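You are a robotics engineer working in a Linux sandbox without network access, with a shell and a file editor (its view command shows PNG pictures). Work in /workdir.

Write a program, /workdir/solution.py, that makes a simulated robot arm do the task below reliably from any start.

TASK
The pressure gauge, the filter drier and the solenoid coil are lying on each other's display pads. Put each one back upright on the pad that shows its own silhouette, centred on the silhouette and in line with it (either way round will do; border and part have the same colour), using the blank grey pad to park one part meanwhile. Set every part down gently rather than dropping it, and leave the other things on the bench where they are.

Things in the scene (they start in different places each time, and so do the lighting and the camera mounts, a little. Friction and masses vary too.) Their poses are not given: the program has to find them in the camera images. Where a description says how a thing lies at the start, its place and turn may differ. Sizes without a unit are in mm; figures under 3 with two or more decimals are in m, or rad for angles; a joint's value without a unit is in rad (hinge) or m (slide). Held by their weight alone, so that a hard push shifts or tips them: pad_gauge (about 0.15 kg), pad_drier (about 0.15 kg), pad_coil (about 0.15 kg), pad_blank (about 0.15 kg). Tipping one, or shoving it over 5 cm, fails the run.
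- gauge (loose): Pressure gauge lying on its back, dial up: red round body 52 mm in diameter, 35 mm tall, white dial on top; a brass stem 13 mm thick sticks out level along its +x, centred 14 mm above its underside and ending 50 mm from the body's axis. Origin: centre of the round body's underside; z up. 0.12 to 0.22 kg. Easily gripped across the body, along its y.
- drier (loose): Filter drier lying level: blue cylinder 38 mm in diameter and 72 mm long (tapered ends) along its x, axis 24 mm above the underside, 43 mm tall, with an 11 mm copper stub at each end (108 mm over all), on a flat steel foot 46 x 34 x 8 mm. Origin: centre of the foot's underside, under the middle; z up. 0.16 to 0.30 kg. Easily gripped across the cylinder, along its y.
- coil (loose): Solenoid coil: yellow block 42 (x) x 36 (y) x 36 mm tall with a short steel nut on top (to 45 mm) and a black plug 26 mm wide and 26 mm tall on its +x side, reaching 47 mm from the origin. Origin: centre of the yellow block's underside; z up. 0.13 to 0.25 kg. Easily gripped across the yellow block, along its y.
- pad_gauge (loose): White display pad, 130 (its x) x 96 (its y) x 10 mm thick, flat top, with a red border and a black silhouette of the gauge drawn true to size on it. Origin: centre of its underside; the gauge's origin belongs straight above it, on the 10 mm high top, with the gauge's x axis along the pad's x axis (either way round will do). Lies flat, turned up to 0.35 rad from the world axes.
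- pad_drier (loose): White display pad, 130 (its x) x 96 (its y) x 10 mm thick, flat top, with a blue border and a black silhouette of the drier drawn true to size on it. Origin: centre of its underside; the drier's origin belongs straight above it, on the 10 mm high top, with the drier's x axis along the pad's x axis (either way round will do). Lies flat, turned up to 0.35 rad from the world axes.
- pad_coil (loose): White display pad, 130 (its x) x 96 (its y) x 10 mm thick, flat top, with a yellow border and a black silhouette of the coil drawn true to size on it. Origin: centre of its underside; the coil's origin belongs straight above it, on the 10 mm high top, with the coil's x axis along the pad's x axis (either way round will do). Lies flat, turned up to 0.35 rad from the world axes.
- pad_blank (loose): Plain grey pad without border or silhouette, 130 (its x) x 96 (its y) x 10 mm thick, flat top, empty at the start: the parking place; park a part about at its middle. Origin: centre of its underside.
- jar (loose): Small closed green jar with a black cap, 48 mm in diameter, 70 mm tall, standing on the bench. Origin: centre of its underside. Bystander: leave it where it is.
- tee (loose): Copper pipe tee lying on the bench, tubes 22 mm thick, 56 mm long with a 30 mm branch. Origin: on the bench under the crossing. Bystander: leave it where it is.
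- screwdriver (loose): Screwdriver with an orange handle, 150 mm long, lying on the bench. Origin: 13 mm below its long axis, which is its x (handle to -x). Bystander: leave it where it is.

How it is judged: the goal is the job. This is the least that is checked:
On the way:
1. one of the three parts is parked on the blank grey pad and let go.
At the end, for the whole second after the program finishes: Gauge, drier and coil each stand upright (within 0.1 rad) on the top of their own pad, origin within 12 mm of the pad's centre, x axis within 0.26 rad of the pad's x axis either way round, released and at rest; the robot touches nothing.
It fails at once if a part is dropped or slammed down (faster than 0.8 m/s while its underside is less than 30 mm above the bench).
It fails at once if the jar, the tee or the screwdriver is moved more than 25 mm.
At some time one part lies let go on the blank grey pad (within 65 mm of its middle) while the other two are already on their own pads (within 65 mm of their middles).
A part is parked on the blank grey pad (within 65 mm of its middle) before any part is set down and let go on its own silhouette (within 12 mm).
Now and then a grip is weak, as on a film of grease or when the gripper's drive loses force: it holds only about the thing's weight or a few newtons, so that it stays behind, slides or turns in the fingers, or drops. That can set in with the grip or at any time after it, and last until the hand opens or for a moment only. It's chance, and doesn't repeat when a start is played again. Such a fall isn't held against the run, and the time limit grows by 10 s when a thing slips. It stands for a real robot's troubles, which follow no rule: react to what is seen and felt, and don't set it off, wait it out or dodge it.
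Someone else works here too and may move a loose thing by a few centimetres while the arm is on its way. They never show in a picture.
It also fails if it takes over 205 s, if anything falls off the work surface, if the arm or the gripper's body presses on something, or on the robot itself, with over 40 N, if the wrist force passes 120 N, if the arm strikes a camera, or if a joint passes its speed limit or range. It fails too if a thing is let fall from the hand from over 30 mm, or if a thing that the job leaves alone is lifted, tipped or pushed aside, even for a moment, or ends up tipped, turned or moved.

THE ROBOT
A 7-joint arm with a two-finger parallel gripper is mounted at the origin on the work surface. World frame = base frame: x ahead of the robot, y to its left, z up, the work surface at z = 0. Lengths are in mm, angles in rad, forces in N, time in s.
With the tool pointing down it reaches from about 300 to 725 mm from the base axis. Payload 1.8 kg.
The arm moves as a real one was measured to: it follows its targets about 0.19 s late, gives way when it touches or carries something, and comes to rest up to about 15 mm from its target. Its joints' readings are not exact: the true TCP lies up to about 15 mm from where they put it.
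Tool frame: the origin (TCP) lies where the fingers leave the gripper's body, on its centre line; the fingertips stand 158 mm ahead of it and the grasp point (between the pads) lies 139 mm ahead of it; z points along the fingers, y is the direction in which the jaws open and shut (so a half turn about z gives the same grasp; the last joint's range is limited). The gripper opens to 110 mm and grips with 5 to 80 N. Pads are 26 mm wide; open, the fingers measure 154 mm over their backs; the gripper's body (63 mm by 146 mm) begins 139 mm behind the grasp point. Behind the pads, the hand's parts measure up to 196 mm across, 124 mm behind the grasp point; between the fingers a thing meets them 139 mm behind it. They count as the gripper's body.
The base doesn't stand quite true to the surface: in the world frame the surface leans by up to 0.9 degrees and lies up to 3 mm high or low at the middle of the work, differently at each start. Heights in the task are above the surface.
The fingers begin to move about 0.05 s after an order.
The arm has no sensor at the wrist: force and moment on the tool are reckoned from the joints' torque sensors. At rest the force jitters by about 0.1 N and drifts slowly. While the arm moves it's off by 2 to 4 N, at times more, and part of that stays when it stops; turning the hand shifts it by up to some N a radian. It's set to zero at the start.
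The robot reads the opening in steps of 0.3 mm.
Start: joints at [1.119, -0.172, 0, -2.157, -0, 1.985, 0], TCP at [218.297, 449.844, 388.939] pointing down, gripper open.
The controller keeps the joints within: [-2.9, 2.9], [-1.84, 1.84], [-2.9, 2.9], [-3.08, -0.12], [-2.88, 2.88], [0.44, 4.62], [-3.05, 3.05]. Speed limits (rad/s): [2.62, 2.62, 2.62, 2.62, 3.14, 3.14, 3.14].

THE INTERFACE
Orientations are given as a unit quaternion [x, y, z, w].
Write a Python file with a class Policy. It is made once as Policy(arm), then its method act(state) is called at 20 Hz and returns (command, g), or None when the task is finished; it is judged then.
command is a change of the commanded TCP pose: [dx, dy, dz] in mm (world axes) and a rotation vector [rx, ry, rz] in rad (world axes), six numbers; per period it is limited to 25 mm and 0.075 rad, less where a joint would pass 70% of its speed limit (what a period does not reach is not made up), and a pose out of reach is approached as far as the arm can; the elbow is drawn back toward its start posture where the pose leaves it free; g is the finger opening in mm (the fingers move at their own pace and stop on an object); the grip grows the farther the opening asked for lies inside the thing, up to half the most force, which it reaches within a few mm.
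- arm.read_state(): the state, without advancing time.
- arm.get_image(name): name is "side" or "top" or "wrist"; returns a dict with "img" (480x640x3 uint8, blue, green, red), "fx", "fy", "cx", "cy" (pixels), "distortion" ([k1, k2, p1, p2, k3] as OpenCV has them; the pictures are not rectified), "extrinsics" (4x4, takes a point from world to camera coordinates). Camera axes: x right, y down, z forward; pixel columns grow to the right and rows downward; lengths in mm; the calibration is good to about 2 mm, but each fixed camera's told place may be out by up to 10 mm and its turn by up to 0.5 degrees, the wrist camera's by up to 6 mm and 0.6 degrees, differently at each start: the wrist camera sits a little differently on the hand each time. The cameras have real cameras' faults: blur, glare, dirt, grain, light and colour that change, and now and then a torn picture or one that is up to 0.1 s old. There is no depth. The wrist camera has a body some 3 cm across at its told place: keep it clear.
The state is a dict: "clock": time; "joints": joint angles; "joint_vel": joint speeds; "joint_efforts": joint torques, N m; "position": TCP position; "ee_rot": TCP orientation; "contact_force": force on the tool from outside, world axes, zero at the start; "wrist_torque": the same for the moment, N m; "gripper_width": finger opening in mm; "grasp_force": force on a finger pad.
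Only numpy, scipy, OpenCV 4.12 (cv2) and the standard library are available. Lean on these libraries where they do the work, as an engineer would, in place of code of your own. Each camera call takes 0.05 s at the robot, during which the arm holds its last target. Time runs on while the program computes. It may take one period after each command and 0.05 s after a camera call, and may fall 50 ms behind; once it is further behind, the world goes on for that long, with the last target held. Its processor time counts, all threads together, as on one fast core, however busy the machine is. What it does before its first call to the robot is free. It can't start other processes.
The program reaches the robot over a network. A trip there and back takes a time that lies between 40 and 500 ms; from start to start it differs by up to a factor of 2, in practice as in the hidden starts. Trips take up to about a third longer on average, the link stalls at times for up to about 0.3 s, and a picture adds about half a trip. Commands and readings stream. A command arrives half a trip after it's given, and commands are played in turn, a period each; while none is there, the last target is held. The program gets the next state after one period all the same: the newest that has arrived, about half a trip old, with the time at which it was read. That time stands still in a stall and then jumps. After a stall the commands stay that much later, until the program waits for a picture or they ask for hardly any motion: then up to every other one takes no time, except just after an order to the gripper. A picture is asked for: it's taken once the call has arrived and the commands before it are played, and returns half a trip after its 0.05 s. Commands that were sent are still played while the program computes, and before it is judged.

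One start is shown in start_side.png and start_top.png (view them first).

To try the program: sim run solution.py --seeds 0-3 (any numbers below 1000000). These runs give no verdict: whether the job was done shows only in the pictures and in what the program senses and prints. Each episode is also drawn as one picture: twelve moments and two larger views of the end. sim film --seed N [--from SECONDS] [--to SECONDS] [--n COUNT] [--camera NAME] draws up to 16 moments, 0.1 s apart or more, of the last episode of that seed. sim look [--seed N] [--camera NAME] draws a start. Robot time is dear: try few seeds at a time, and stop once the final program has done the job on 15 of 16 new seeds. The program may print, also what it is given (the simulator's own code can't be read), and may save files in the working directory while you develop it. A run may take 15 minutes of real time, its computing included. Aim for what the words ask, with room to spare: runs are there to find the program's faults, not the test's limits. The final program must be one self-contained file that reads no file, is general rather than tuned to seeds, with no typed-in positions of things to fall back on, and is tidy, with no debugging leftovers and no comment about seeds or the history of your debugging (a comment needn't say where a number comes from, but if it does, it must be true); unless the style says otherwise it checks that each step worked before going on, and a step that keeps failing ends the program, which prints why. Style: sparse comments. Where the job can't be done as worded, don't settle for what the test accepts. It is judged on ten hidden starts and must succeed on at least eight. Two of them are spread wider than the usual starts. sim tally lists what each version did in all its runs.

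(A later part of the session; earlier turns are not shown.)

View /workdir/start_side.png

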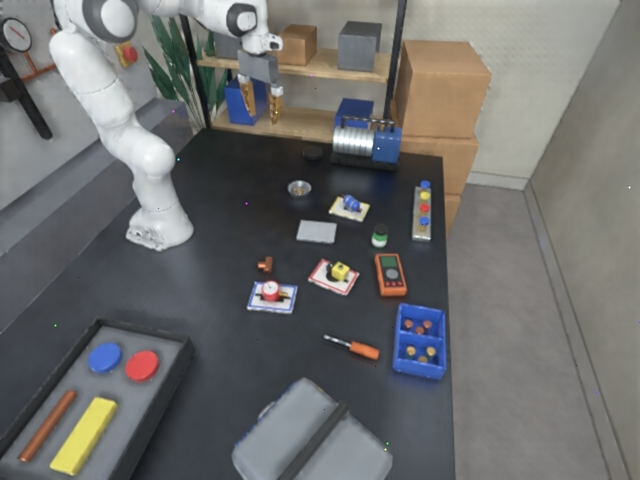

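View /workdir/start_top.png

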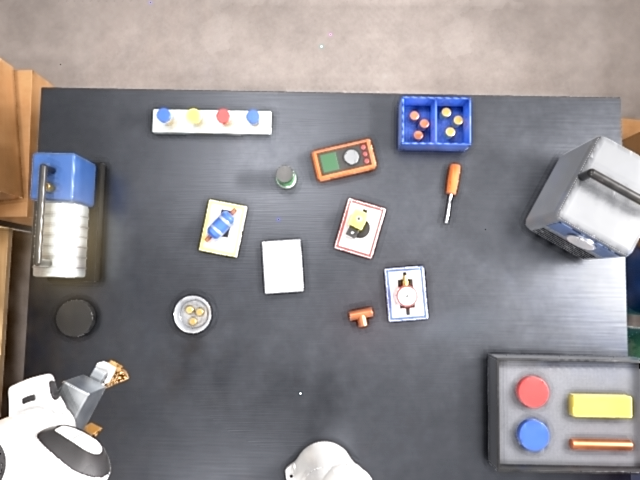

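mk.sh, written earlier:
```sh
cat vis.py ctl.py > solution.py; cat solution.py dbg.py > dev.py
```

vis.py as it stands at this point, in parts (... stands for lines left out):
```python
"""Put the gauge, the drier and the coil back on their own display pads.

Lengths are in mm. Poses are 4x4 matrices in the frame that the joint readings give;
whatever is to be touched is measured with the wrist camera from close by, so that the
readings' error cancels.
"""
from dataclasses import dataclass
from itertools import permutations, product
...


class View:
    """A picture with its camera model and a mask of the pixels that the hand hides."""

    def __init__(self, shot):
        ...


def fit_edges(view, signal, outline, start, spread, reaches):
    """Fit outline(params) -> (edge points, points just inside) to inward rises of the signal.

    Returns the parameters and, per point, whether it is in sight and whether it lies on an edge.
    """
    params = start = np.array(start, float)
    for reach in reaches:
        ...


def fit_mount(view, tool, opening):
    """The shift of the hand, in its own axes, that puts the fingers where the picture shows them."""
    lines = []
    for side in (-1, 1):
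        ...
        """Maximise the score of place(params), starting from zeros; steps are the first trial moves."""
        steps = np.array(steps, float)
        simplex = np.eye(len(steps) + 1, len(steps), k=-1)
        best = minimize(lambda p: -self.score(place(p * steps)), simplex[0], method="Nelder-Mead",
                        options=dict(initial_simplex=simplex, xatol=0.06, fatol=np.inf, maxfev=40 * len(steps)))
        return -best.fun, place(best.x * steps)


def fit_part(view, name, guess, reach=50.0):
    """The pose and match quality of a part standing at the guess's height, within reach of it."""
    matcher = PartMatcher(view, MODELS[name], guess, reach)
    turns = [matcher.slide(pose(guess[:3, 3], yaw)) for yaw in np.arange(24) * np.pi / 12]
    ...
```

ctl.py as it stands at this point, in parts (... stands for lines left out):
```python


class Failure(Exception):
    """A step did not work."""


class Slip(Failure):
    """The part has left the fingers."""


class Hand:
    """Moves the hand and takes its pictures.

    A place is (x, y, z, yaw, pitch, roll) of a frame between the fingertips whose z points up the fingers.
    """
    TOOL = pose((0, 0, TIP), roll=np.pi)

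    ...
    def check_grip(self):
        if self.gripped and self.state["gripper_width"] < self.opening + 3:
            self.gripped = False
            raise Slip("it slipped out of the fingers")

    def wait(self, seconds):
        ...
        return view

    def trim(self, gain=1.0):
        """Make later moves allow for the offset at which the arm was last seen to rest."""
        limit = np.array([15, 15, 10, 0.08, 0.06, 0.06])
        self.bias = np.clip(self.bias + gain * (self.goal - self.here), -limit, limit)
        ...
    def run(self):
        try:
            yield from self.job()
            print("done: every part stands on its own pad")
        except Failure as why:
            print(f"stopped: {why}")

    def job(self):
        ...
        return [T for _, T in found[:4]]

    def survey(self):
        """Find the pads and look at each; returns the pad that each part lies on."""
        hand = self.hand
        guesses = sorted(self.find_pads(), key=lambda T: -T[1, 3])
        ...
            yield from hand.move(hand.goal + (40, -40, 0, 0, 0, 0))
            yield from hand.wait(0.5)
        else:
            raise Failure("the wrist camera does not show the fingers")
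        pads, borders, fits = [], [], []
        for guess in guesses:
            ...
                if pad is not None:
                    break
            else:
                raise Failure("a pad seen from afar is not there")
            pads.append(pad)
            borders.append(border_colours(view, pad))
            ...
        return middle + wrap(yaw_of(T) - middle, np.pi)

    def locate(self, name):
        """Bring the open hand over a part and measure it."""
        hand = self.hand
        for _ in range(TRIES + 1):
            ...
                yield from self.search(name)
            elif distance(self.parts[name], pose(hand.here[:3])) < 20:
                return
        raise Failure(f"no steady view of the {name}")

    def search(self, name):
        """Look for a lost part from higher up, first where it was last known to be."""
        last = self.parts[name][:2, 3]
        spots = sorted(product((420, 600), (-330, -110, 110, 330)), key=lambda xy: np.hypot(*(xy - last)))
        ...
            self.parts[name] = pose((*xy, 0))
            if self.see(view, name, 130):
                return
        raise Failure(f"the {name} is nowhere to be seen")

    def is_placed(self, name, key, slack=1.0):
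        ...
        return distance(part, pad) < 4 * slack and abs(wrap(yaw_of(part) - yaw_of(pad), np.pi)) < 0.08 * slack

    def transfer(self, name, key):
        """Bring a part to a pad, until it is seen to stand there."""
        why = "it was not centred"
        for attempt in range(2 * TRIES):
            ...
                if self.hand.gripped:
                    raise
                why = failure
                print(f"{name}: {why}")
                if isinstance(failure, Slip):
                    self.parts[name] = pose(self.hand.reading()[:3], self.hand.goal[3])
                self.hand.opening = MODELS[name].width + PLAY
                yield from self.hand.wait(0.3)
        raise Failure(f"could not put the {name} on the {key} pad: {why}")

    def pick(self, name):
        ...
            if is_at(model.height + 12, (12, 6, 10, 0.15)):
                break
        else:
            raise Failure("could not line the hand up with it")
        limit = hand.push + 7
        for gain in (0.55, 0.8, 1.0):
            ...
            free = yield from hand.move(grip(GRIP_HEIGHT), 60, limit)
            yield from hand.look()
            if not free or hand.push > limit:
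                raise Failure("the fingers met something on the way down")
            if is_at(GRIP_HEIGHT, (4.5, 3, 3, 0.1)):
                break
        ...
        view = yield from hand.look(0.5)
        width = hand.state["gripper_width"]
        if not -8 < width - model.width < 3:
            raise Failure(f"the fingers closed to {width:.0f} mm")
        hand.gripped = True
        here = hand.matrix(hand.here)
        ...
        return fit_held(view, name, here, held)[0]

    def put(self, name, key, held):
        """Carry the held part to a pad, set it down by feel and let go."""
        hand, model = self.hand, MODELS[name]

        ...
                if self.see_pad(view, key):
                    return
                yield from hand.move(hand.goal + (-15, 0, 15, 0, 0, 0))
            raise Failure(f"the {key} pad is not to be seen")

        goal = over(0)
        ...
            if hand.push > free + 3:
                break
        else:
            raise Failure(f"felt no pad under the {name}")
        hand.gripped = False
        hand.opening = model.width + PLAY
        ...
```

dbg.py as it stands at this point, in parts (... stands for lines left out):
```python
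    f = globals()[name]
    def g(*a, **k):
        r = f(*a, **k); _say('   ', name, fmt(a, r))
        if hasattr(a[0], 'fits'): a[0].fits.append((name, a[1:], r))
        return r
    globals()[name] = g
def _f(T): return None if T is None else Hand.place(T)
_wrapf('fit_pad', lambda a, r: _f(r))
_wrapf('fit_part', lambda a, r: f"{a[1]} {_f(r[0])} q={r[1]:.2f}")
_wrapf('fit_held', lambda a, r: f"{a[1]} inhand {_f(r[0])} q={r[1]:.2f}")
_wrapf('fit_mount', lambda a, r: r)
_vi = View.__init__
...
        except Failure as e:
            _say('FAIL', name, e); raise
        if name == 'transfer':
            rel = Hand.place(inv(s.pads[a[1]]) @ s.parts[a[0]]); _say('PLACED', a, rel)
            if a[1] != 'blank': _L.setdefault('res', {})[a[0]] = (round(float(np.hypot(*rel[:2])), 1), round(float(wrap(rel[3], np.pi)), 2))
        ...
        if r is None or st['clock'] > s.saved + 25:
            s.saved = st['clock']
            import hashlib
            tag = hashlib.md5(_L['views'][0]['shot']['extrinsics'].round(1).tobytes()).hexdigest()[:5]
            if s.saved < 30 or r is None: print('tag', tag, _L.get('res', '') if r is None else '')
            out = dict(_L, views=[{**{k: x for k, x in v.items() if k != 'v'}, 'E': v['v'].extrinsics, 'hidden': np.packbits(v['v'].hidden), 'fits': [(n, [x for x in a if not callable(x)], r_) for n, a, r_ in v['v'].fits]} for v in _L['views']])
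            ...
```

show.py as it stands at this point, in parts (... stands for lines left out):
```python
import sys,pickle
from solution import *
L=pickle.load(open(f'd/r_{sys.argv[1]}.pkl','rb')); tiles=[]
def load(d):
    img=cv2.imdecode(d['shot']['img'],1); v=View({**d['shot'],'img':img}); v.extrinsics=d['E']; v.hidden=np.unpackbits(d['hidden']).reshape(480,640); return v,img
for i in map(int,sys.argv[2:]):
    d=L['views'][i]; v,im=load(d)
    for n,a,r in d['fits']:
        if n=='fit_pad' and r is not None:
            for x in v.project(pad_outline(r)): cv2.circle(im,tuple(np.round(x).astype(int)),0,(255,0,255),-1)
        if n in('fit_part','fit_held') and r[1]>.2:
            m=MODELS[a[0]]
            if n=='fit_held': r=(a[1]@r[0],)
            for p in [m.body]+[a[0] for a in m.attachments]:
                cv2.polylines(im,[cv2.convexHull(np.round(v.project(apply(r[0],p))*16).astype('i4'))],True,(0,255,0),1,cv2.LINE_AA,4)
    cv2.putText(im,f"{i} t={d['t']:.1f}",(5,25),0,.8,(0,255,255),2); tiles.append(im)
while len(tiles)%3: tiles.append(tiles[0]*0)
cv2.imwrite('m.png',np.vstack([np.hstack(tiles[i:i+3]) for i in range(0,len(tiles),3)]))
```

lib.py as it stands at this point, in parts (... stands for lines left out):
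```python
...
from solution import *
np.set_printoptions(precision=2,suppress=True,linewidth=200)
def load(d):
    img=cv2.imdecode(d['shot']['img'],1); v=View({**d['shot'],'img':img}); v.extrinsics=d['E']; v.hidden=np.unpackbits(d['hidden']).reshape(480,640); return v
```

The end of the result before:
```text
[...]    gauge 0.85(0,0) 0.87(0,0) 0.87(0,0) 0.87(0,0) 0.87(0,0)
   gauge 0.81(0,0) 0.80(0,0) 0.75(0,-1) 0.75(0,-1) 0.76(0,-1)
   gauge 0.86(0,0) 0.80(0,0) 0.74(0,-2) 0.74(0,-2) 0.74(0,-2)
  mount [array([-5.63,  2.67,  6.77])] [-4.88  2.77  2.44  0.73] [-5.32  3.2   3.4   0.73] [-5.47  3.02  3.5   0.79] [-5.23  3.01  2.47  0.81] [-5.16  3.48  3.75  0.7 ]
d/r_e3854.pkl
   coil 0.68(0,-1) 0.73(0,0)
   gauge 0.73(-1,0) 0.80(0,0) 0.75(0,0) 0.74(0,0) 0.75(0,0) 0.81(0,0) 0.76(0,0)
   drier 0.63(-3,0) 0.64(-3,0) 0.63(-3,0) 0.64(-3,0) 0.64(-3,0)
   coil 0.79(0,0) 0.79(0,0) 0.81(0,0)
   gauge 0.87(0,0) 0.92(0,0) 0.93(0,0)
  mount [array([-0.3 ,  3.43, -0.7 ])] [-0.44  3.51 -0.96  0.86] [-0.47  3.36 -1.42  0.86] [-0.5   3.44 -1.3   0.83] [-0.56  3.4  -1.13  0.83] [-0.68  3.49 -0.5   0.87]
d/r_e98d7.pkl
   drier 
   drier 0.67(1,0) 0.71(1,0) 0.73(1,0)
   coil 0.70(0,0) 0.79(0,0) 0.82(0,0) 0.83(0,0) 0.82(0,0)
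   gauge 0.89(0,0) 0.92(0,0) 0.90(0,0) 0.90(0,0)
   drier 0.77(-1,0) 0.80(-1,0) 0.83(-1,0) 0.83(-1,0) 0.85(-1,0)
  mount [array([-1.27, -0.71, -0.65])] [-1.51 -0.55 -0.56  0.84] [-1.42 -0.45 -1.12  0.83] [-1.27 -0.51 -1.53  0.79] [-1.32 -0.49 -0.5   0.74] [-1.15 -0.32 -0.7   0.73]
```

```bash
cd /workdir; cat > vis.py <<'E'
"""Put the gauge, the drier and the coil back on their own display pads.

Lengths are in mm. Poses are 4x4 matrices in the frame that the joint readings give;
whatever is to be touched is measured with the wrist camera from close by, so that the
readings' error cancels.
"""
from dataclasses import dataclass
from itertools import permutations, product

import cv2
import numpy as np
from numpy.linalg import inv
from scipy.optimize import least_squares, minimize
from scipy.spatial.transform import Rotation

cv2.setNumThreads(1)

PERIOD = 0.05
TRIES = 3
PAD_HALF = np.array([65.0, 48.0])
PAD_THICK = 10.0
JAR_RADIUS = 24.0
TIP = 158.0
FINGER_HALF = 12.7
FINGER_TAPER = 0.44
FINGER_THICK = 23.0  # at the height of the jar's top
OPEN = 110.0
PLAY = 22.0  # how much wider than a part the fingers come down
SQUEEZE = 16.0
GRIP_HEIGHT = 7.0  # fingertips above a part's underside
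PIVOT = 15.0  # middle of the fingers' contact above their tips
MAX_TILT = 0.6
TRAVEL = 100.0  # fingertips above the bench; a carried part clears the jar
SEEN = 0.4  # least match quality of a part


def pose(xyz=(0, 0, 0), yaw=0.0, pitch=0.0, roll=0.0):
    T = np.eye(4)
    T[:3, :3] = Rotation.from_euler("ZYX", (yaw, pitch, roll)).as_matrix()
    T[:3, 3] = xyz
    return T


def apply(T, points):
    return points @ T[:3, :3].T + T[:3, 3]


def yaw_of(T):
    return np.arctan2(T[1, 0], T[0, 0])


def wrap(angle, period=2 * np.pi):
    return (angle + period / 2) % period - period / 2


def distance(a, b):
    return np.hypot(*(a[:2, 3] - b[:2, 3]))


def is_over(T, pad, margin=0.0):
    return bool((np.abs((inv(pad) @ T)[:2, 3]) < PAD_HALF + margin).all())


def box(xs, ys, zs):
    return np.array(list(product(xs, ys, zs)), float)


def rings_z(*rings):
    a = np.linspace(0, 2 * np.pi, 28, endpoint=False)
    return np.vstack([np.c_[r * np.cos(a), r * np.sin(a), np.full_like(a, z)] for z, r in rings])


def rings_x(height, *rings):
    return rings_z(*rings)[:, [2, 0, 1]] + (0, 0, height)


@dataclass
class Model:
    colour: str
    body: np.ndarray  # convex
    attachments: list  # (convex points, look, plane that parts them from the body)
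    width: float
    balance: float = 0.0  # where along x to grip
    trust: float = 1.0  # weight of the body's colour: steep glossy sides mirror the pad

    @property
    def pieces(self):
        return [self.body] + [points for points, _, _ in self.attachments]

    def heights(self, T):
        return apply(T, np.vstack(self.pieces))[:, 2]


PARTS = {
    "gauge": Model("red", rings_z((0, 26), (35, 26)), [
        (rings_x(14, (26, 6.5), (50, 6)), "brass", (1, 0, 0, -26)),
        (rings_z((35, 26)), "top", (0, 0, 1, -35)),
        (rings_z((35, 22.5)), "plain", (0, 0, 1, -35))], width=52, balance=1, trust=0.25),
    "drier": Model("blue", rings_x(24, (-36, 11), (-29, 19), (29, 19), (36, 11)), [
        (box((-23, 23), (-17, 17), (0, 8)), "steel", (0, 0, -1, 8)),
        (rings_x(24, (36, 5.5), (54, 5.5)), "copper", (1, 0, 0, -36)),
        (rings_x(24, (-36, 5.5), (-54, 5.5)), "copper", (-1, 0, 0, -36))], width=38),
    "coil": Model("yellow", box((-21, 21), (-18, 18), (0, 36)), [
        (box((21, 47), (-13, 13), (5, 31)), "dark", (1, 0, 0, -21)),
        (box((-21, 21), (-18, 18), (36,)), "top", (0, 0, 1, -36)),
        (rings_z((36, 8.5), (45, 7.5)), "plain", (0, 0, 1, -36))], width=36, balance=5, trust=0.35),
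}
JAR = Model("green", rings_z((18, JAR_RADIUS), (48, JAR_RADIUS)), [
    (rings_z((48, JAR_RADIUS), (70, JAR_RADIUS - 1)), "plain", (0, 0, 1, -48))], width=48)


def chroma(img, colour):
    b, g, r = np.moveaxis(img.astype(np.float32), -1, 0)
    if colour == "red":
        return r - g - np.abs(g - b)
    if colour == "green":
        return g - np.maximum(r, b)
    if colour == "blue":
        return b - r - 0.5 * np.maximum(r - g, 0)
    if colour == "copper":
        return r - b
    if colour == "brass":
        return np.minimum(r - b, 2 * (g - b))
    return np.minimum(r, g) - b


def sample(img, pixels, mode=cv2.INTER_LINEAR, outside=0):
    return cv2.remap(img, pixels.astype(np.float32), None, mode, borderValue=outside)


class View:
    """A picture with its camera model and a mask of the pixels that the hand hides."""

    def __init__(self, shot):
        self.img = cv2.GaussianBlur(shot["img"], (0, 0), 0.8)
        self.extrinsics = np.array(shot["extrinsics"], float)
        self.focal = np.array([shot["fx"], shot["fy"]])
        self.centre = np.array([shot["cx"], shot["cy"]])
        self.k1, self.k2 = shot["distortion"][:2]
        self.hidden = np.zeros(self.img.shape[:2], bool)

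    @property
    def eye(self):
        return -self.extrinsics[:3, :3].T @ self.extrinsics[:3, 3]

    def project(self, points):
        q = apply(self.extrinsics, points)
        n = q[..., :2] / np.maximum(q[..., 2:], 1.0)
        r2 = np.minimum((n * n).sum(-1, keepdims=True), 2.0)
        return n * (1 + self.k1 * r2 + self.k2 * r2 * r2) * self.focal + self.centre

    def mask(self, T, pieces, margin=0):
        """The pixels that convex pieces cover, grown by a margin."""
        canvas = np.zeros(self.hidden.shape, np.uint8)
        for points in pieces:
            cv2.fillConvexPoly(canvas, cv2.convexHull(np.round(self.project(apply(T, points))).astype(np.int32)), 1)
        grow = cv2.dilate if margin > 0 else cv2.erode
        return grow(canvas, np.ones((2 * abs(margin) + 1,) * 2)) > 0

    def hide_hand(self, tool, opening):
        span = (-FINGER_HALF, FINGER_HALF)
        finger = np.vstack([box(span, (0, 2), (TIP,)), box(span, (0, 2 + FINGER_TAPER * 128), (TIP - 128,))])
        finger[:, 1] += opening / 2
        self.hidden = self.mask(tool, [finger, finger * (1, -1, 1), box((-30, 24), (-90, 90), (0,))], 3)

    def border(self, pad):
        outer, inner = (box(*np.outer(PAD_HALF - inset, (-1, 1)), (0,)) for inset in (1, 10.5))
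        return self.mask(pad, [outer]) & ~self.mask(pad, [inner])


def is_clear(hidden, pixels):
    return sample(hidden.astype(np.uint8), pixels, cv2.INTER_NEAREST, outside=1) == 0


def fit_edges(view, signal, hidden, outline, start, spread, reaches):
    """Fit outline(params) -> (edge points, points just inside) to inward rises of the signal.

    Returns the parameters and, per point, whether it is in sight and whether it lies on an edge.
    """
    params = start = np.array(start, float)
    for reach in reaches:
        edge, inside = map(view.project, outline(params))
        normal = inside - edge
        normal /= np.linalg.norm(normal, axis=1, keepdims=True)
        steps = np.arange(-reach, reach + 0.01, 0.25)
        pixels = edge[:, None] + steps[None, :, None] * normal[:, None]
        rise = (sample(signal, pixels + normal[:, None], cv2.INTER_CUBIC)
                - sample(signal, pixels - normal[:, None], cv2.INTER_CUBIC))
        seen = is_clear(hidden, pixels).all(1)
        if seen.sum() < 12:
            return params, seen, np.zeros_like(seen)
        found = edge + steps[rise.argmax(1), None] * normal
        used = seen & (rise.max(1) >= max(0.25 * np.percentile(rise.max(1)[seen], 75), 2))

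        def gaps(p):
            return ((view.project(outline(p)[0]) - found) * normal).sum(1)

        change = least_squares(lambda u: np.r_[gaps(start + u * spread)[used], u], (params - start) / spread,
                               loss="cauchy", f_scale=max(reach / 5, 0.6), max_nfev=15).x
        params = start + change * spread
    return params, seen, used & (np.abs(gaps(params)) < 1.2)


def fit_mount(view, tool, opening):
    """The shift of the hand, in its own axes, that puts the fingers where the picture shows them."""
    lines = []
    for side in (-1, 1):
        y = side * opening / 2
        for back in np.linspace(5, 55, 15):
            lines.append(((FINGER_HALF, y + side * (1 + FINGER_TAPER * back), TIP - back), (-1, -0.5 * side, 0)))
            lines.append(((-FINGER_HALF, y, TIP - back), (0.7, side, 0)))
        lines += [((x, y, TIP), (0, side, 0)) for x in np.linspace(-8, 8, 15)]
    edge, inward = np.moveaxis(np.array(lines), 1, 0)

    def outline(shift):
        return apply(tool, edge + shift), apply(tool, edge + inward + shift)

    shift, _, on_edge = fit_edges(view, chroma(view.img, "copper"), view.hidden, outline,
                                  np.zeros(3), 6.0, (20, 10, 5, 4))
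    return shift if on_edge.mean() > 0.5 and np.abs(shift).max() < 11 else None


def pad_outline(T, inset=0.0):
    """Points round a pad's top, side by side: -x, +x, -y, +y."""
    along = np.linspace(-0.88, 0.88, 24)
    unit = np.vstack([np.c_[along, np.full_like(along, s)][:, ::order] for order in (-1, 1) for s in (-1, 1)])
    xy = unit * PAD_HALF - inset * np.trunc(unit)
    return apply(T, np.c_[xy, np.zeros(len(xy))])


def pad_scores(view, hidden, X, Y, z, yaws):
    """How well a bright pad-sized rectangle fits at each cell of a grid, and at which yaw."""
    step = X[1, 0] - X[0, 0]
    half = int(np.hypot(*PAD_HALF) / step) + 2
    pixels = view.project(np.dstack([X, Y, np.full_like(X, z)]))
    flat = cv2.GaussianBlur(sample(view.img, pixels).max(2).astype(np.float32), (0, 0), 1.0)
    clear = cv2.erode(is_clear(hidden, pixels).astype(np.float32), np.ones((3, 3)))
    slope = np.dstack(np.gradient(flat)) * clear[..., None]
    size = np.linalg.norm(slope, axis=2)
    slope /= (size + np.percentile(size, 92) + 0.3)[..., None]
    scores = np.zeros((len(yaws), *X.shape))
    for score, yaw in zip(scores, yaws):
        T = pose(yaw=yaw)
        cells = np.round(pad_outline(T)[:, :2] / step).astype(int) + half
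        for axis, sides in enumerate(cells.reshape(2, 2, -1, 2)):
            kernel = np.zeros((2 * half + 1,) * 2, np.float32)
            for sign, side in zip((1, -1), sides):
                np.add.at(kernel, tuple(side.T), sign / len(cells))
            score += cv2.filter2D(np.float32(slope @ T[:2, axis]), -1, kernel, borderType=cv2.BORDER_CONSTANT)
    return scores.max(0), yaws[scores.argmax(0)]


def pad_candidates(view, count):
    """The likeliest pads within the arm's reach in a fixed camera's picture, as (score, pose)."""
    X, Y = np.mgrid[150:870:3.0, -690:690:3.0]
    score, yaw = pad_scores(view, view.hidden, X, Y, PAD_THICK, np.arange(-0.6, 0.61, 0.1))
    score[np.hypot(X, Y) > 790] = -1
    found = []
    for _ in range(count):
        i = np.unravel_index(score.argmax(), score.shape)
        found.append((score[i], pose((X[i], Y[i], PAD_THICK), yaw[i])))
        score[np.hypot(X - X[i], Y - Y[i]) < 85] = -1
    return found


def fit_pad(view, hidden, guess, reach, z_spread):
    """The pose of the top of the pad within reach of the guess, or None."""
    x, y, z = guess[:3, 3]
    dx, dy = np.mgrid[-reach - 85:reach + 86:3.0, -reach - 85:reach + 86:3.0]
    score, yaw = pad_scores(view, hidden, x + dx, y + dy, z, yaw_of(guess) + np.arange(-0.4, 0.41, 0.08))
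    i = np.unravel_index(np.where(np.hypot(dx, dy) < reach, score, -1).argmax(), score.shape)

    def outline(p):
        return [pad_outline(pose(p[:3], p[3]), inset) for inset in (0, 1)]

    p, seen, on_edge = fit_edges(view, view.img.max(2).astype(np.float32), hidden, outline,
                                 (x + dx[i], y + dy[i], z, yaw[i]), np.array([30, 30, z_spread, 0.3]), (10, 5, 3))
    per_side = on_edge.reshape(4, -1).sum(1)
    if on_edge.sum() < 0.6 * seen.sum() or np.sort(per_side)[1] < 4:
        return None
    return pose(p[:3], p[3])


def border_colours(view, hidden, pad):
    """For each pad's name, the evidence that the border seen is that pad's."""
    rings = view.project(np.stack([pad_outline(pad, inset) for inset in (5, 13)]))
    colours = sample(view.img, rings)[:, is_clear(hidden, rings).all(0)]
    evidence = {name: np.median(-np.diff(chroma(colours, model.colour), axis=0)) if colours.size else 0
                for name, model in PARTS.items()}
    return {**evidence, "blank": 12}


class Matcher:
    """Scores poses of a model by drawing it over colour maps of a window of the picture."""

    def __init__(self, view, hidden, model, guess, reach):
        self.view, self.model = view, model
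        span = (-reach - 60, reach + 60)
        corners = view.project(guess[:3, 3] + box(span, span, (20,)))
        size = view.img.shape[1::-1]
        self.corner = np.clip(corners.min(0), 0, np.subtract(size, 8)).astype(int)
        far = np.clip(corners.max(0), self.corner + 8, size).astype(int)
        window = np.s_[self.corner[1]:far[1], self.corner[0]:far[0]]
        img, self.clear = view.img[window], np.float32(~hidden[window])

        def vote(values, full):
            return np.float32(2 * np.clip(values / full, 0, 1) - 1) * self.clear

        def tint(colour):
            values = chroma(img, colour)
            return (values - max(np.median(values), 0)) * self.clear

        own = tint(model.colour)
        full = np.clip(0.6 * np.percentile(own, 99), 16, 70)
        self.coloured = vote(own, full)
        self.maps = {"body": model.trust * self.coloured}
        for _, look, _ in model.attachments:
            if look in ("brass", "copper"):
                self.maps[look] = vote(tint(look), max(0.5 * full, 12))
            elif look == "dark":
                grey = np.float32(img.max(2))
                dark, bright = np.percentile(grey, (10, 95))
                self.maps[look] = 0.4 * vote(bright - grey, 0.8 * (bright - dark) + 1)
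            elif look in ("top", "plain"):
                self.maps[look] = self.coloured if look == "top" else -0.3 * self.coloured
        self.labels = {look: i + 1 for i, look in enumerate(self.maps)}

    def draw(self, T):
        eye = np.r_[(self.view.eye - T[:3, 3]) @ T[:3, :3], 1]
        layers = [(0, self.model.body, "body")]
        layers += [(np.sign(eye @ plane), points, look) for points, look, plane in self.model.attachments]
        canvas = np.zeros(self.clear.shape, np.uint8)
        for _, points, look in sorted(layers, key=lambda layer: layer[0]):
            pixels = np.round(16 * (self.view.project(apply(T, points)) - self.corner)).astype(np.int32)
            cv2.fillConvexPoly(canvas, cv2.convexHull(pixels), self.labels.get(look, 0), shift=4)
        return canvas

    def score(self, T):
        canvas = self.draw(T)
        x, y, w, h = cv2.boundingRect(canvas)
        cut = np.s_[y:y + h, x:x + w]
        return sum(float(votes[cut][canvas[cut] == self.labels[look]].sum()) for look, votes in self.maps.items())

    def quality(self, T):
        """How much more of the model's colour there is where it is drawn than just round it, up to 1."""
        canvas = self.draw(T)
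        drawn = self.model.trust * (canvas == self.labels["body"]) + (canvas == self.labels.get("top", -1))
        if (drawn * self.clear).sum() < 0.4 * drawn.sum() + 30:
            return 0.0
        near, far = (cv2.dilate(canvas, np.ones((k, k))) > 0 for k in (5, 17))
        inside, outside = (area[self.coloured > 0].sum() / ((area * self.clear).sum() + 1)
                           for area in (drawn, far & ~near))
        return float(inside - outside)

    def slide(self, T):
        """Shift a pose level to where its drawing matches best in the window; returns (score, pose)."""
        canvas = self.draw(T)[::3, ::3]
        x, y, w, h = cv2.boundingRect(canvas)
        if w == 0:
            return -np.inf, T
        cut = canvas[y:y + h, x:x + w]
        match = sum(cv2.matchTemplate(np.ascontiguousarray(votes[::3, ::3]), np.float32(cut == self.labels[look]),
                                      cv2.TM_CCORR) for look, votes in self.maps.items())
        _, best, _, at = cv2.minMaxLoc(match)
        pixels = self.view.project(T[:3, 3] + (0, 0, 25) + np.eye(3, k=-1))
        shift = np.linalg.solve((pixels[1:] - pixels[0]).T, 3.0 * np.subtract(at, (x, y)))
        return best, pose((*shift, 0)) @ T

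    def refine(self, place, steps):
        """Maximise the score of place(params) from zeros, with first trial steps; returns (score, pose)."""
        simplex = np.eye(len(steps) + 1, len(steps), k=-1)
        best = minimize(lambda p: -self.score(place(p * steps)), simplex[0], method="Nelder-Mead",
                        options=dict(initial_simplex=simplex, xatol=0.06, fatol=np.inf, maxfev=40 * len(steps)))
        return -best.fun, place(best.x * steps)


def best_of(fits):
    return max(fits, key=lambda fit: fit[0])


def fit_part(view, hidden, name, guess, reach):
    """The pose and match quality of a part standing at the guess's height, within reach of it."""
    matcher = Matcher(view, hidden, PARTS[name], guess, reach)
    turns = [matcher.slide(pose(guess[:3, 3], yaw)) for yaw in np.arange(24) * np.pi / 12]
    scores = np.array([score for score, _ in turns])
    peaks = np.flatnonzero((scores >= np.roll(scores, 1)) & (scores >= np.roll(scores, -1)))
    starts = [turns[i][1] for i in peaks[np.argsort(-scores[peaks])][:3]]
    _, T = best_of(matcher.refine(lambda p: T @ pose((p[0], p[1], 0), p[2]), (3, 3, 0.12)) for T in starts)
    return T, matcher.quality(T)


def fit_jar(view, centre):
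    """The match score and pose of the jar near a place on the bench, or None."""
    matcher = Matcher(view, view.hidden, JAR, centre, 130)
    starts = [matcher.slide(pose(centre[:3, 3] + (x, y, 0)))[1] for x, y in product((-90, 110), (-110, 110))]
    score, T = best_of(matcher.refine(lambda p: T @ pose((p[0], p[1], 0)), (6, 6)) for T in starts)
    return (score, T) if matcher.quality(T) > 0.6 else None


def fit_held(view, hidden, name, hand, held, loose=False):
    """The pose in the hand of a part that is held about so; if loose, it may have slid or tipped there."""
    matcher = Matcher(view, hidden, PARTS[name], hand @ held, 30)
    spin = name == "gauge"  # flat or long sides keep the others in line with the fingers

    def moved(x, yaw, z=0.0, pitch=0.0):
        return hand @ pose((x, 0, PIVOT + z), 0, pitch) @ pose((0, 0, -PIVOT)) @ held @ pose(yaw=spin * yaw)

    if loose:
        score, T = best_of(matcher.refine(lambda p: moved(p[0], p[1], p[2] + z), (4, 0.1, 8)) for z in (0, -18))
        tipped_score, tipped = best_of(
            matcher.refine(lambda p: moved(p[0], p[1], p[2] - 6, p[3] + pitch), (4, 0.1, 8, 0.15))
            for pitch in (-1.2, -0.8, -0.4, 0.4, 0.8, 1.2))
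        T = tipped if tipped_score > score + 0.1 * abs(score) else T
    else:
        _, T = matcher.refine(lambda p: moved(*p), (2, 0.08))
    return inv(hand) @ T


class Snapshot:
    """How a part looks in the fingers, to tell later whether it has moved there."""
    SEARCH = 30

    def __init__(self, view, name, T):
        upper = [points[points[:, 2] > 8] for points in PARTS[name].pieces if points[:, 2].max() > 8]
        mask = np.uint8(view.mask(T, upper, -2) & ~view.hidden)
        x, y, w, h = cv2.boundingRect(mask)
        self.mask = mask[y:y + h, x:x + w]
        self.window = np.s_[y:y + h + 2 * self.SEARCH, x:x + w + 2 * self.SEARCH]
        self.patch = self.detail(view)[self.SEARCH:-self.SEARCH, self.SEARCH:-self.SEARCH]

    def detail(self, view):
        padded = cv2.copyMakeBorder(view.img, *[self.SEARCH] * 4, cv2.BORDER_REPLICATE)
        level = np.log(np.float32(padded[self.window]) + 25)
        level -= cv2.GaussianBlur(level, (0, 0), 5)
        return level / np.sqrt(cv2.GaussianBlur((level * level).mean(2), (0, 0), 8) + 1e-3)[..., None]

    def matches(self, view):
        match = cv2.matchTemplate(self.detail(view), self.patch, cv2.TM_CCOEFF_NORMED, mask=self.mask)
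        _, best, _, at = cv2.minMaxLoc(np.nan_to_num(match, posinf=0))
        return best > 0.3 and (np.abs(np.subtract(at, self.SEARCH)) <= (6, 3)).all()
E
cat > ctl.py <<'E'


class Failure(Exception):
    """A step did not work."""


class Slip(Failure):
    """The part has left the fingers."""


def matrix(place):
    return pose(place[:3], *place[3:])


def place_of(T):
    return np.r_[T[:3, 3], Rotation.from_matrix(T[:3, :3]).as_euler("ZYX")]


class Hand:
    """Moves the hand and takes its pictures.

    A place is (x, y, z, yaw, pitch, roll) of a frame between the fingertips whose z points up the fingers.
    """
    TOOL = pose((0, 0, TIP), roll=np.pi)

    def __init__(self, arm):
        self.arm = arm
        self.state = arm.read_state()
        self.opening = OPEN
        self.gripped = False
        self.sent = self.here = self.reading()
        self.bias = np.zeros(6)
        self.told_mount = arm.get_image("wrist")["extrinsics"] @ matrix(self.here) @ self.TOOL
        self.mount_shifts = []

    @property
    def goal(self):
        return self.sent - self.bias

    @property
    def push(self):
        return self.state["contact_force"][2]

    def reading(self):
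        T = pose(self.state["position"])
        T[:3, :3] = Rotation.from_quat(self.state["ee_rot"]).as_matrix()
        return place_of(T @ inv(self.TOOL))

    def check_grip(self):
        if self.gripped and self.state["gripper_width"] < self.opening + 3:
            self.gripped = False
            raise Slip("it slipped out of the fingers")

    def step(self, place):
        a, b = (matrix(p) @ self.TOOL for p in (self.sent, place))
        self.sent = place
        yield np.r_[b[:3, 3] - a[:3, 3], Rotation.from_matrix(b[:3, :3] @ a[:3, :3].T).as_rotvec()], self.opening
        self.check_grip()

    def wait(self, seconds):
        for _ in range(round(seconds / PERIOD)):
            yield from self.step(self.sent)

    def move(self, goal, speed=220.0, push_limit=np.inf):
        """Go in a straight line; stops early if pushed up by more than the limit."""
        goal = np.r_[goal, np.zeros(6 - len(goal))]
        if np.hypot(*(goal - self.goal)[:2]) > 60:
            self.bias = 0.3 * self.bias
        start, change = self.sent, goal + self.bias - self.sent
        length = np.linalg.norm(change[:3])
        seconds = max(length / speed, np.sqrt(length / 200), np.linalg.norm(change[3:]) / 0.8, 0.15)
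        for u in np.linspace(0, 1, int(seconds / PERIOD) + 2)[1:]:
            yield from self.step(start + change * u * u * (3 - 2 * u))
            if self.push > push_limit:
                return

    def rise(self, z):
        goal = self.goal
        if goal[2] < z - 12:
            self.bias = np.zeros(6)  # joint friction holds the arm back the other way now
            yield from self.move(goal + (0, 0, 4, 0, 0, 0))
            goal[2] = z
            yield from self.move(goal, 150)

    def look(self, settle=0.45):
        """Come to rest and take a wrist picture; notes where the arm stands."""
        yield from self.wait(settle)
        view = View(self.arm.get_image("wrist"))
        self.state = self.arm.read_state()
        self.check_grip()
        tool, width = inv(view.extrinsics) @ self.told_mount, self.state["gripper_width"]
        if width > OPEN - 2 and len(self.mount_shifts) < 7:
            shift = fit_mount(view, tool, width)
            self.mount_shifts += [] if shift is None else [shift]
        if self.mount_shifts:
            view.extrinsics = self.told_mount @ pose(np.median(self.mount_shifts, axis=0)) @ inv(tool)
        view.hide_hand(tool, width)
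        self.here = place_of(tool @ inv(self.TOOL))
        return view

    def trim(self, gain=1.0):
        """Make later moves allow for the offset at which the arm was last seen to rest."""
        limit = np.array([15, 15, 8, 0.08, 0.06, 0.06])
        self.bias = np.clip(self.bias + gain * (self.goal - self.here), -limit, limit)


class Policy:
    def __init__(self, arm):
        self.arm = arm
        self.hand = Hand(arm)
        self.pads = {}
        self.parts = {}
        self.jar = None
        self.bench = np.zeros(3)
        self.held = None
        self.script = self.run()

    def act(self, state):
        self.hand.state = state
        return next(self.script, None)

    def run(self):
        try:
            lies_on = yield from self.survey()
            first = min(PARTS, key=lambda name: distance(self.parts[name], matrix(self.hand.goal)))
            second = lies_on[first]
            third = lies_on[second]
            yield from self.transfer(first, "blank")
            # The last two only move a part that has been disturbed since it was set down.
            for name in (second, third, first, third, second):
                yield from self.transfer(name, name)
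            print("done: every part stands on its own pad")
        except Failure as why:
            print(f"stopped: {why}")

    def bench_z(self, xy):
        return self.bench @ (*xy[:2], 1)

    def travel(self, xy, yaw, height=TRAVEL):
        hand = self.hand
        yield from hand.rise(self.bench_z(hand.goal) + TRAVEL)
        if not hand.gripped:
            hand.opening = OPEN
        yield from hand.move((*xy[:2], self.bench_z(xy) + height, yaw))

    def jar_gap(self, place, opening):
        """The clearance between the jar and the backs of the fingers at a place."""
        if self.jar is None:
            return np.inf
        offset = np.abs((inv(matrix(place[:4])) @ self.jar)[:2, 3]) - (FINGER_HALF, opening / 2 + FINGER_THICK)
        return np.hypot(*np.maximum(offset, 0)) - JAR_RADIUS

    def find_pads(self):
        """Four rough pad poses, from the first fixed picture in which four stand out."""
        sightings = []
        for camera in ("top", "side", "top"):
            found = pad_candidates(View(self.arm.get_image(camera)), 5)
            sightings.append((found[3][0] / found[4][0], [T for _, T in found[:4]]))
            if sightings[-1][0] > 1.4:
                break
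        return best_of(sightings)[1]

    def inspect(self, guess):
        """Measure a pad seen from afar; returns the picture and the pad's pose."""
        for aside in (0, -25, 25):
            yield from self.travel(guess[:3, 3] + (aside, aside, 0), yaw_of(guess), TRAVEL + 15)
            view = yield from self.hand.look(0.3)
            pad = fit_pad(view, view.hidden, guess, 75, 15.0)
            if pad is not None:
                return view, pad
        raise Failure("a pad seen from afar is not there")

    def survey(self):
        """Find the pads and look at each; returns the pad that each part lies on."""
        seen = []
        for guess in sorted(self.find_pads(), key=lambda T: -T[1, 3]):
            seen.append((yield from self.inspect(guess)))
        if not self.hand.mount_shifts:
            raise Failure("the wrist camera does not show the fingers")
        names = (*PARTS, "blank")
        borders = [border_colours(view, view.hidden, pad) for view, pad in seen]
        order = max(permutations(range(4)), key=lambda p: sum(borders[i][name] for i, name in zip(p, names)))
        views = {name: seen[i][0] for name, i in zip(names, order)}
        self.pads = {name: seen[i][1] for name, i in zip(names, order)}

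        tops = np.array([T[:3, 3] for T in self.pads.values()])
        rows = np.vstack([np.c_[tops[:, :2], np.ones(4)], 60 * np.eye(2, 3)])  # damps the slopes
        self.bench = np.linalg.lstsq(rows, np.r_[tops[:, 2] - PAD_THICK, 0, 0], rcond=None)[0]
        jars = [fit_jar(view, pose((0, 0, -PAD_THICK)) @ pad) for view, pad in seen]
        self.jar = best_of([(0, None), *filter(None, jars)])[1]

        fits = {(name, key): fit_part(views[key], views[key].hidden, name, self.pads[key], 25)
                for name, key in permutations(PARTS, 2)}
        cycles = [list(zip(PARTS, keys)) for keys in permutations(PARTS) if all(map(str.__ne__, PARTS, keys))]
        pairs = max(cycles, key=lambda c: sum(fits[p][1] * is_over(fits[p][0], self.pads[p[1]]) for p in c))
        self.parts = {name: fits[name, key][0] for name, key in pairs}
        return dict(pairs)

    def see_pad(self, view, hidden, key):
        """Update a pad's pose from a picture; True if it was seen, with its own border."""
        in_full_view = self.hand.opening == OPEN
        pad = fit_pad(view, hidden, self.pads[key], 60, 1.0 if in_full_view else 0.01)
        if pad is None:
            return False
        colours = border_colours(view, hidden, pad)
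        if max(colours, key=colours.get) != key:
            return False
        self.pads[key] = pad
        return True

    def pad_under(self, T, margin=0.0):
        return next((key for key, pad in self.pads.items() if is_over(T, pad, margin)), None)

    def see(self, view, name, reach=50):
        """Update a part's pose, and that of the pad under it, from a picture; True if both were seen."""
        T = self.parts[name]
        for _ in range(2):
            key = self.pad_under(T)
            pad_seen = key is None or self.see_pad(view, view.hidden, key)
            z = self.pads[key][2, 3] if key else self.bench_z(T[:3, 3])
            hidden = view.hidden | view.border(self.pads[name])
            T, quality = fit_part(view, hidden, name, pose((*T[:2, 3], z)), reach)
            if quality < SEEN:
                return False
            self.parts[name] = T
            if self.pad_under(T) == key:
                break
        return pad_seen or key != name

    def grip_yaw(self, name):
        T = self.parts[name]
        middle = np.arctan2(T[1, 3], T[0, 3]) / 2
        return middle + wrap(yaw_of(T) - middle, np.pi)

    def locate(self, name):
        """Bring the open hand over a part and measure it."""
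        hand = self.hand
        for attempt in range(2 * TRIES):
            aside = (0, -12, 8)[attempt % 3]
            yield from self.travel(self.parts[name][:3, 3] + (aside, 0, 0), self.grip_yaw(name))
            view = yield from hand.look()
            if self.see(view, name):
                if distance(self.parts[name], matrix(hand.here)) < 25:
                    return
            elif attempt % 2:
                yield from self.search(name)
        raise Failure(f"no steady view of the {name}")

    def search(self, name):
        """Look for a lost part from higher up, first where it was last known to be."""
        last = self.parts[name][:2, 3]
        spots = sorted(product((420, 600), (-330, -110, 110, 330)), key=lambda xy: np.hypot(*(xy - last)))
        for xy in (last, *spots):
            yield from self.travel(np.subtract(xy, (40, 0)), 0.0, 220)
            view = yield from self.hand.look()
            self.parts[name] = pose((*xy, 0))
            if self.see(view, name, 130):
                return
        raise Failure(f"the {name} is nowhere to be seen")

    def is_placed(self, name, key, slack):
        part, pad = self.parts[name], self.pads[key]
        if key == "blank":
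            return distance(part, pad) < 32
        return distance(part, pad) < 4.5 * slack and abs(wrap(yaw_of(part) - yaw_of(pad), np.pi)) < 0.09 * slack

    def transfer(self, name, key):
        """Bring a part to a pad, until it is seen to stand there."""
        hand = self.hand
        for attempt in range(2 * TRIES):
            yield from self.locate(name)
            if self.is_placed(name, key, 1.0 if attempt < 2 else 1.6):
                return
            try:
                snapshot = yield from self.pick(name)
                yield from self.put(name, key, snapshot)
            except Failure as why:
                if hand.gripped:
                    raise
                print(f"{name}: {why}")
                if isinstance(why, Slip):
                    self.parts[name] = matrix(hand.reading()[:4])
                hand.opening = PARTS[name].width + PLAY
                yield from hand.wait(0.3)
        raise Failure(f"could not put the {name} on the {key} pad")

    def choose_grip(self, name):
        """The play of the fingers and their turn against the part that keep them clear of the jar."""
        model, T = PARTS[name], self.parts[name]
        turns = (0, -0.3, 0.3, -0.6, 0.6) if name == "gauge" else (0,)

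        def gap(option):
            play, turn = option
            return min(self.jar_gap((*T[:3, 3], yaw_of(T) + turn), model.width + play), 8)

        return max(product((PLAY, 16, 11), turns), key=gap)

    def pick(self, name):
        """Grip a located part; notes its pose in the hand and returns how it looks there."""
        hand, model = self.hand, PARTS[name]
        play, turn = self.choose_grip(name)
        hand.opening = model.width + play
        clear = model.heights(pose()).max() + 12

        def grip(above):
            return np.r_[apply(self.parts[name], np.array([model.balance, 0, above])), self.grip_yaw(name) + turn]

        def is_at(above, tolerance):
            return (np.abs(place_of(inv(matrix(hand.here)) @ matrix(grip(above)))[:4]) < tolerance).all()

        limit = hand.push + 8
        for _ in range(TRIES + 1):
            hand.trim()
            yield from hand.move(grip(clear), 100, limit)
            view = yield from hand.look()
            if hand.push > limit:
                raise Failure("the fingers met something on the way down")
            if self.see(view, name) and is_at(clear, (12, play / 4, 10, 0.15)):
                break
        else:
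            raise Failure("could not line the hand up with it")
        limit, above = hand.push + 7, GRIP_HEIGHT
        if self.pad_under(self.parts[name]) is None and self.pad_under(self.parts[name], model.width / 2 + play):
            above += PAD_THICK - 3
        for gain in (0.55, 0.8, 0.8):
            hand.trim(gain)
            yield from hand.move(grip(above), 60, limit)
            yield from hand.look()
            if hand.push > limit:
                raise Failure("the fingers met something on the way down")
            if is_at(above, (5, 3.5, 3.5, 0.1)):
                break
        hand.opening = model.width - SQUEEZE
        view = yield from hand.look(0.5)
        width = hand.state["gripper_width"]
        if not -8 < width - model.width < 3:
            raise Failure(f"the fingers closed to {width:.0f} mm")
        hand.gripped = True
        here = matrix(hand.here)
        x, _, z, yaw = place_of(inv(here) @ self.parts[name])[:4]
        held = pose((x, 0, z), yaw if name == "gauge" else np.pi * round(yaw / np.pi))
        self.held = fit_held(view, view.hidden | view.border(self.pads[name]), name, here, held)
        return Snapshot(view, name, here @ self.held)

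    def spot(self, name, key):
        """Where a part belongs on a pad; when parking, off the middle if that keeps the fingers from the jar."""
        pad = self.pads[key]
        if key != "blank":
            return pad
        spots = [pad @ pose((x, y, 0)) for x, y in product((0, -15, 15), (0, -8, 8, -16, 16))]
        return max(spots, key=lambda T: (min(self.jar_gap(place_of(T), PARTS[name].width + PLAY), 8),
                                         -distance(T, pad)))

    def over(self, name, key, above):
        """The place of the hand that holds the part over its spot, as upright as the hand may tilt."""
        spot = self.spot(name, key)
        place = place_of(spot @ pose(yaw=np.pi * (self.held[1, 1] < 0)) @ inv(self.held))
        place[4:] = np.clip(place[4], -MAX_TILT, MAX_TILT), 0
        T = matrix(place) @ self.held
        place[:3] += spot[:3, 3] - (*T[:2, 3], PARTS[name].heights(T).min() - above)
        return place

    def watch(self, name, key, snapshot):
        """Look at the held part and the pad below it; returns the part's snapshot, a new one if it has moved."""
        hand = self.hand
        for _ in range(TRIES):
            view = yield from hand.look()
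            here = matrix(hand.here)
            steady = snapshot.matches(view)
            carried = view.mask(here @ self.held, PARTS[name].pieces, 4 if steady else 12)
            pad_seen = self.see_pad(view, view.hidden | carried, key)
            if not steady:
                print(f"{name}: it has moved in the fingers")
                hidden = view.hidden | view.border(self.pads[name])
                self.held = fit_held(view, hidden, name, here, self.held, loose=True)
                snapshot = Snapshot(view, name, here @ self.held)
            if pad_seen:
                return snapshot
            yield from hand.move(hand.goal + (-18, 0, 15, 0, 0, 0))
        raise Failure(f"the {key} pad is not to be seen")

    def put(self, name, key, snapshot):
        """Carry the held part to a pad, set it down by feel and let go."""
        hand = self.hand

        def miss():
            return np.hypot(*(self.over(name, key, 0) - hand.here)[:2])

        def is_upright():
            return abs(self.over(name, key, 0)[4]) < 0.2

        for _ in range(TRIES):
            goal = self.over(name, key, 0)
            yield from self.travel(goal, goal[3])
            snapshot = yield from self.watch(name, key, snapshot)
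            if miss() < 18 or not is_upright():
                break
        limit = hand.push + 6.5
        for above, gain, tolerance in ((22, 1.0, 0), (8, 0.7, 2), (6, 0.8, 2.5), (5, 0.8, 3)):
            if not is_upright():
                yield from hand.move(self.over(name, key, 45), 80)
                yield from hand.look()
                break
            hand.trim(gain)
            yield from hand.move(self.over(name, key, above), 80, limit)
            snapshot = yield from self.watch(name, key, snapshot)
            if hand.push > limit or (is_upright() and miss() < tolerance + 5 * (key == "blank")):
                break
        limit = min(limit, hand.push + 3)
        hand.trim(0.7)
        for depth in range(6, 37, 5):
            if hand.push > limit:
                break
            yield from hand.move(self.over(name, key, -depth), 20, limit + 4)
            yield from hand.look(0.3)
        else:
            raise Failure(f"felt no pad under the {name}")
        hand.gripped = False
        hand.opening = PARTS[name].width + 16
        self.parts[name] = matrix(hand.here) @ self.held
        yield from hand.wait(0.35)
E
python3 - <<'E'
s=open('dbg.py').read()
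s=s.replace("Hand.place","place_of").replace('f"{a[1]} {_f(r[0])} q={r[1]:.2f}"','f"{a[2]} {_f(r[0])} q={r[1]:.2f}"')
s=s.replace('''f"{a[1]} inhand {_f(r[0])} q={r[1]:.2f}")''','''f"{a[2]} inhand {_f(r)}")
_wrapf('fit_jar', lambda a, r: r and (round(r[0]), _f(r[1])))
_wrapf('border_colours', lambda a, r: [round(float(x)) for x in r.values()])''')
s=s.replace("(name, a[1:], r)","(name, a[2:], r)")
s=s.replace("_L['views'][0]['shot']['extrinsics']","_L['views'][0]['shot']['extrinsics']")
s=s.replace("from None","")
open('dbg.py','w').write(s)
open('show.py','w').write('''import sys
from lib import *
L=pickle.load(open(f'd/r_{sys.argv[1]}.pkl','rb')); tiles=[]
def draw(v,im,m,T):
    for p in m.pieces: cv2.polylines(im,[cv2.convexHull(np.round(v.project(apply(T,p))*16).astype('i4'))],True,(0,255,0),1,cv2.LINE_AA,4)
for i in map(int,sys.argv[2:]):
    d=L['views'][i]; v=load(d); im=cv2.imdecode(d['shot']['img'],1)
    for n,a,r in d['fits']:
        if n=='fit_pad' and r is not None:
            for x in v.project(pad_outline(r)): cv2.circle(im,tuple(np.round(x).astype(int)),0,(255,0,255),-1)
        if n=='fit_part' and r[1]>.25: draw(v,im,PARTS[a[0]],r[0])
        if n=='fit_held': draw(v,im,PARTS[a[0]],a[1]@r)
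        if n=='fit_jar' and r: draw(v,im,JAR,r[1])
    cv2.putText(im,f"{i} t={d['t']:.1f}",(5,25),0,.8,(0,255,255),2); tiles.append(im)
while len(tiles)%3: tiles.append(tiles[0]*0)
cv2.imwrite('m.png',np.vstack([np.hstack(tiles[i:i+3]) for i in range(0,len(tiles),3)]))
''')
s=open('lib.py').read().replace(".reshape(480,640)",".reshape(480,640)>0"); open('lib.py','w').write(s)
E
sh mk.sh; mv d/r_* old/
cat > t_j.py <<'E'
from lib import *
import time
tiles=[]
for f in sorted(glob.glob('old/r_*.pkl')):
    L=pickle.load(open(f,'rb')); out=[]
    for d in L['views']:
        p=[x[2] for x in d['fits'] if x[0]=='fit_pad']
        if len(d['fits'])<4 or d['t']>13 or not p or p[0] is None: continue
        v=load(d); t=time.time(); r=fit_jar(v,pose((0,0,-10))@p[0]); t=time.time()-t
        out.append(r and (round(r[0]),r[1][:2,3].round().tolist()))
        if r:
            im=v.img.copy()
            for q in JAR.pieces: cv2.polylines(im,[cv2.convexHull(np.round(v.project(apply(r[1],q))*16).astype('i4'))],True,(0,0,255),1,cv2.LINE_AA,4)
            c=v.project(r[1][:3,3]+(0,0,35)).astype(int); im=cv2.copyMakeBorder(im,200,200,200,200,0); tiles.append(cv2.resize(im[c[1]+120:c[1]+280,c[0]+120:c[0]+280],None,fx=1.5,fy=1.5))
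    print(f,out,round(t,2))
while len(tiles)%8: tiles.append(tiles[0]*0)
cv2.imwrite('m.png',np.vstack([np.hstack(tiles[i:i+8]) for i in range(0,len(tiles),8)]))
E
python3 t_j.py
```

View /workdir/m.png

```text
old/r_1219f.pkl [None, (1756, [701.0, 87.0]), (3060, [698.0, 95.0]), None] 0.24
old/r_16a0e.pkl [None, None, None, None] 0.14
old/r_1c38e.pkl [None, None, (2548, [732.0, 100.0]), None] 0.19
old/r_37ecd.pkl [(2170, [651.0, 92.0]), None, None, None] 0.12
old/r_48e50.pkl [None, (1952, [676.0, 60.0]), None, None] 0.19
old/r_6b1fe.pkl [(3555, [736.0, 100.0]), (1739, [737.0, 110.0]), None, None] 0.08
old/r_6baea.pkl [(3175, [708.0, 89.0]), (1996, [716.0, 101.0]), None, None] 0.18
old/r_a29ab.pkl [None, None, (2897, [714.0, 68.0]), None] 0.17
old/r_b20a2.pkl [None, None, None, None] 0.15
old/r_cef9b.pkl [None, None, (2967, [774.0, 14.0]), None] 0.11
old/r_e116c.pkl [None, None, (2860, [735.0, 75.0]), None] 0.1
old/r_e3854.pkl [None, None, (2908, [711.0, 42.0]), None] 0.12
old/r_e98d7.pkl [None, None, None, None] 0.11
```

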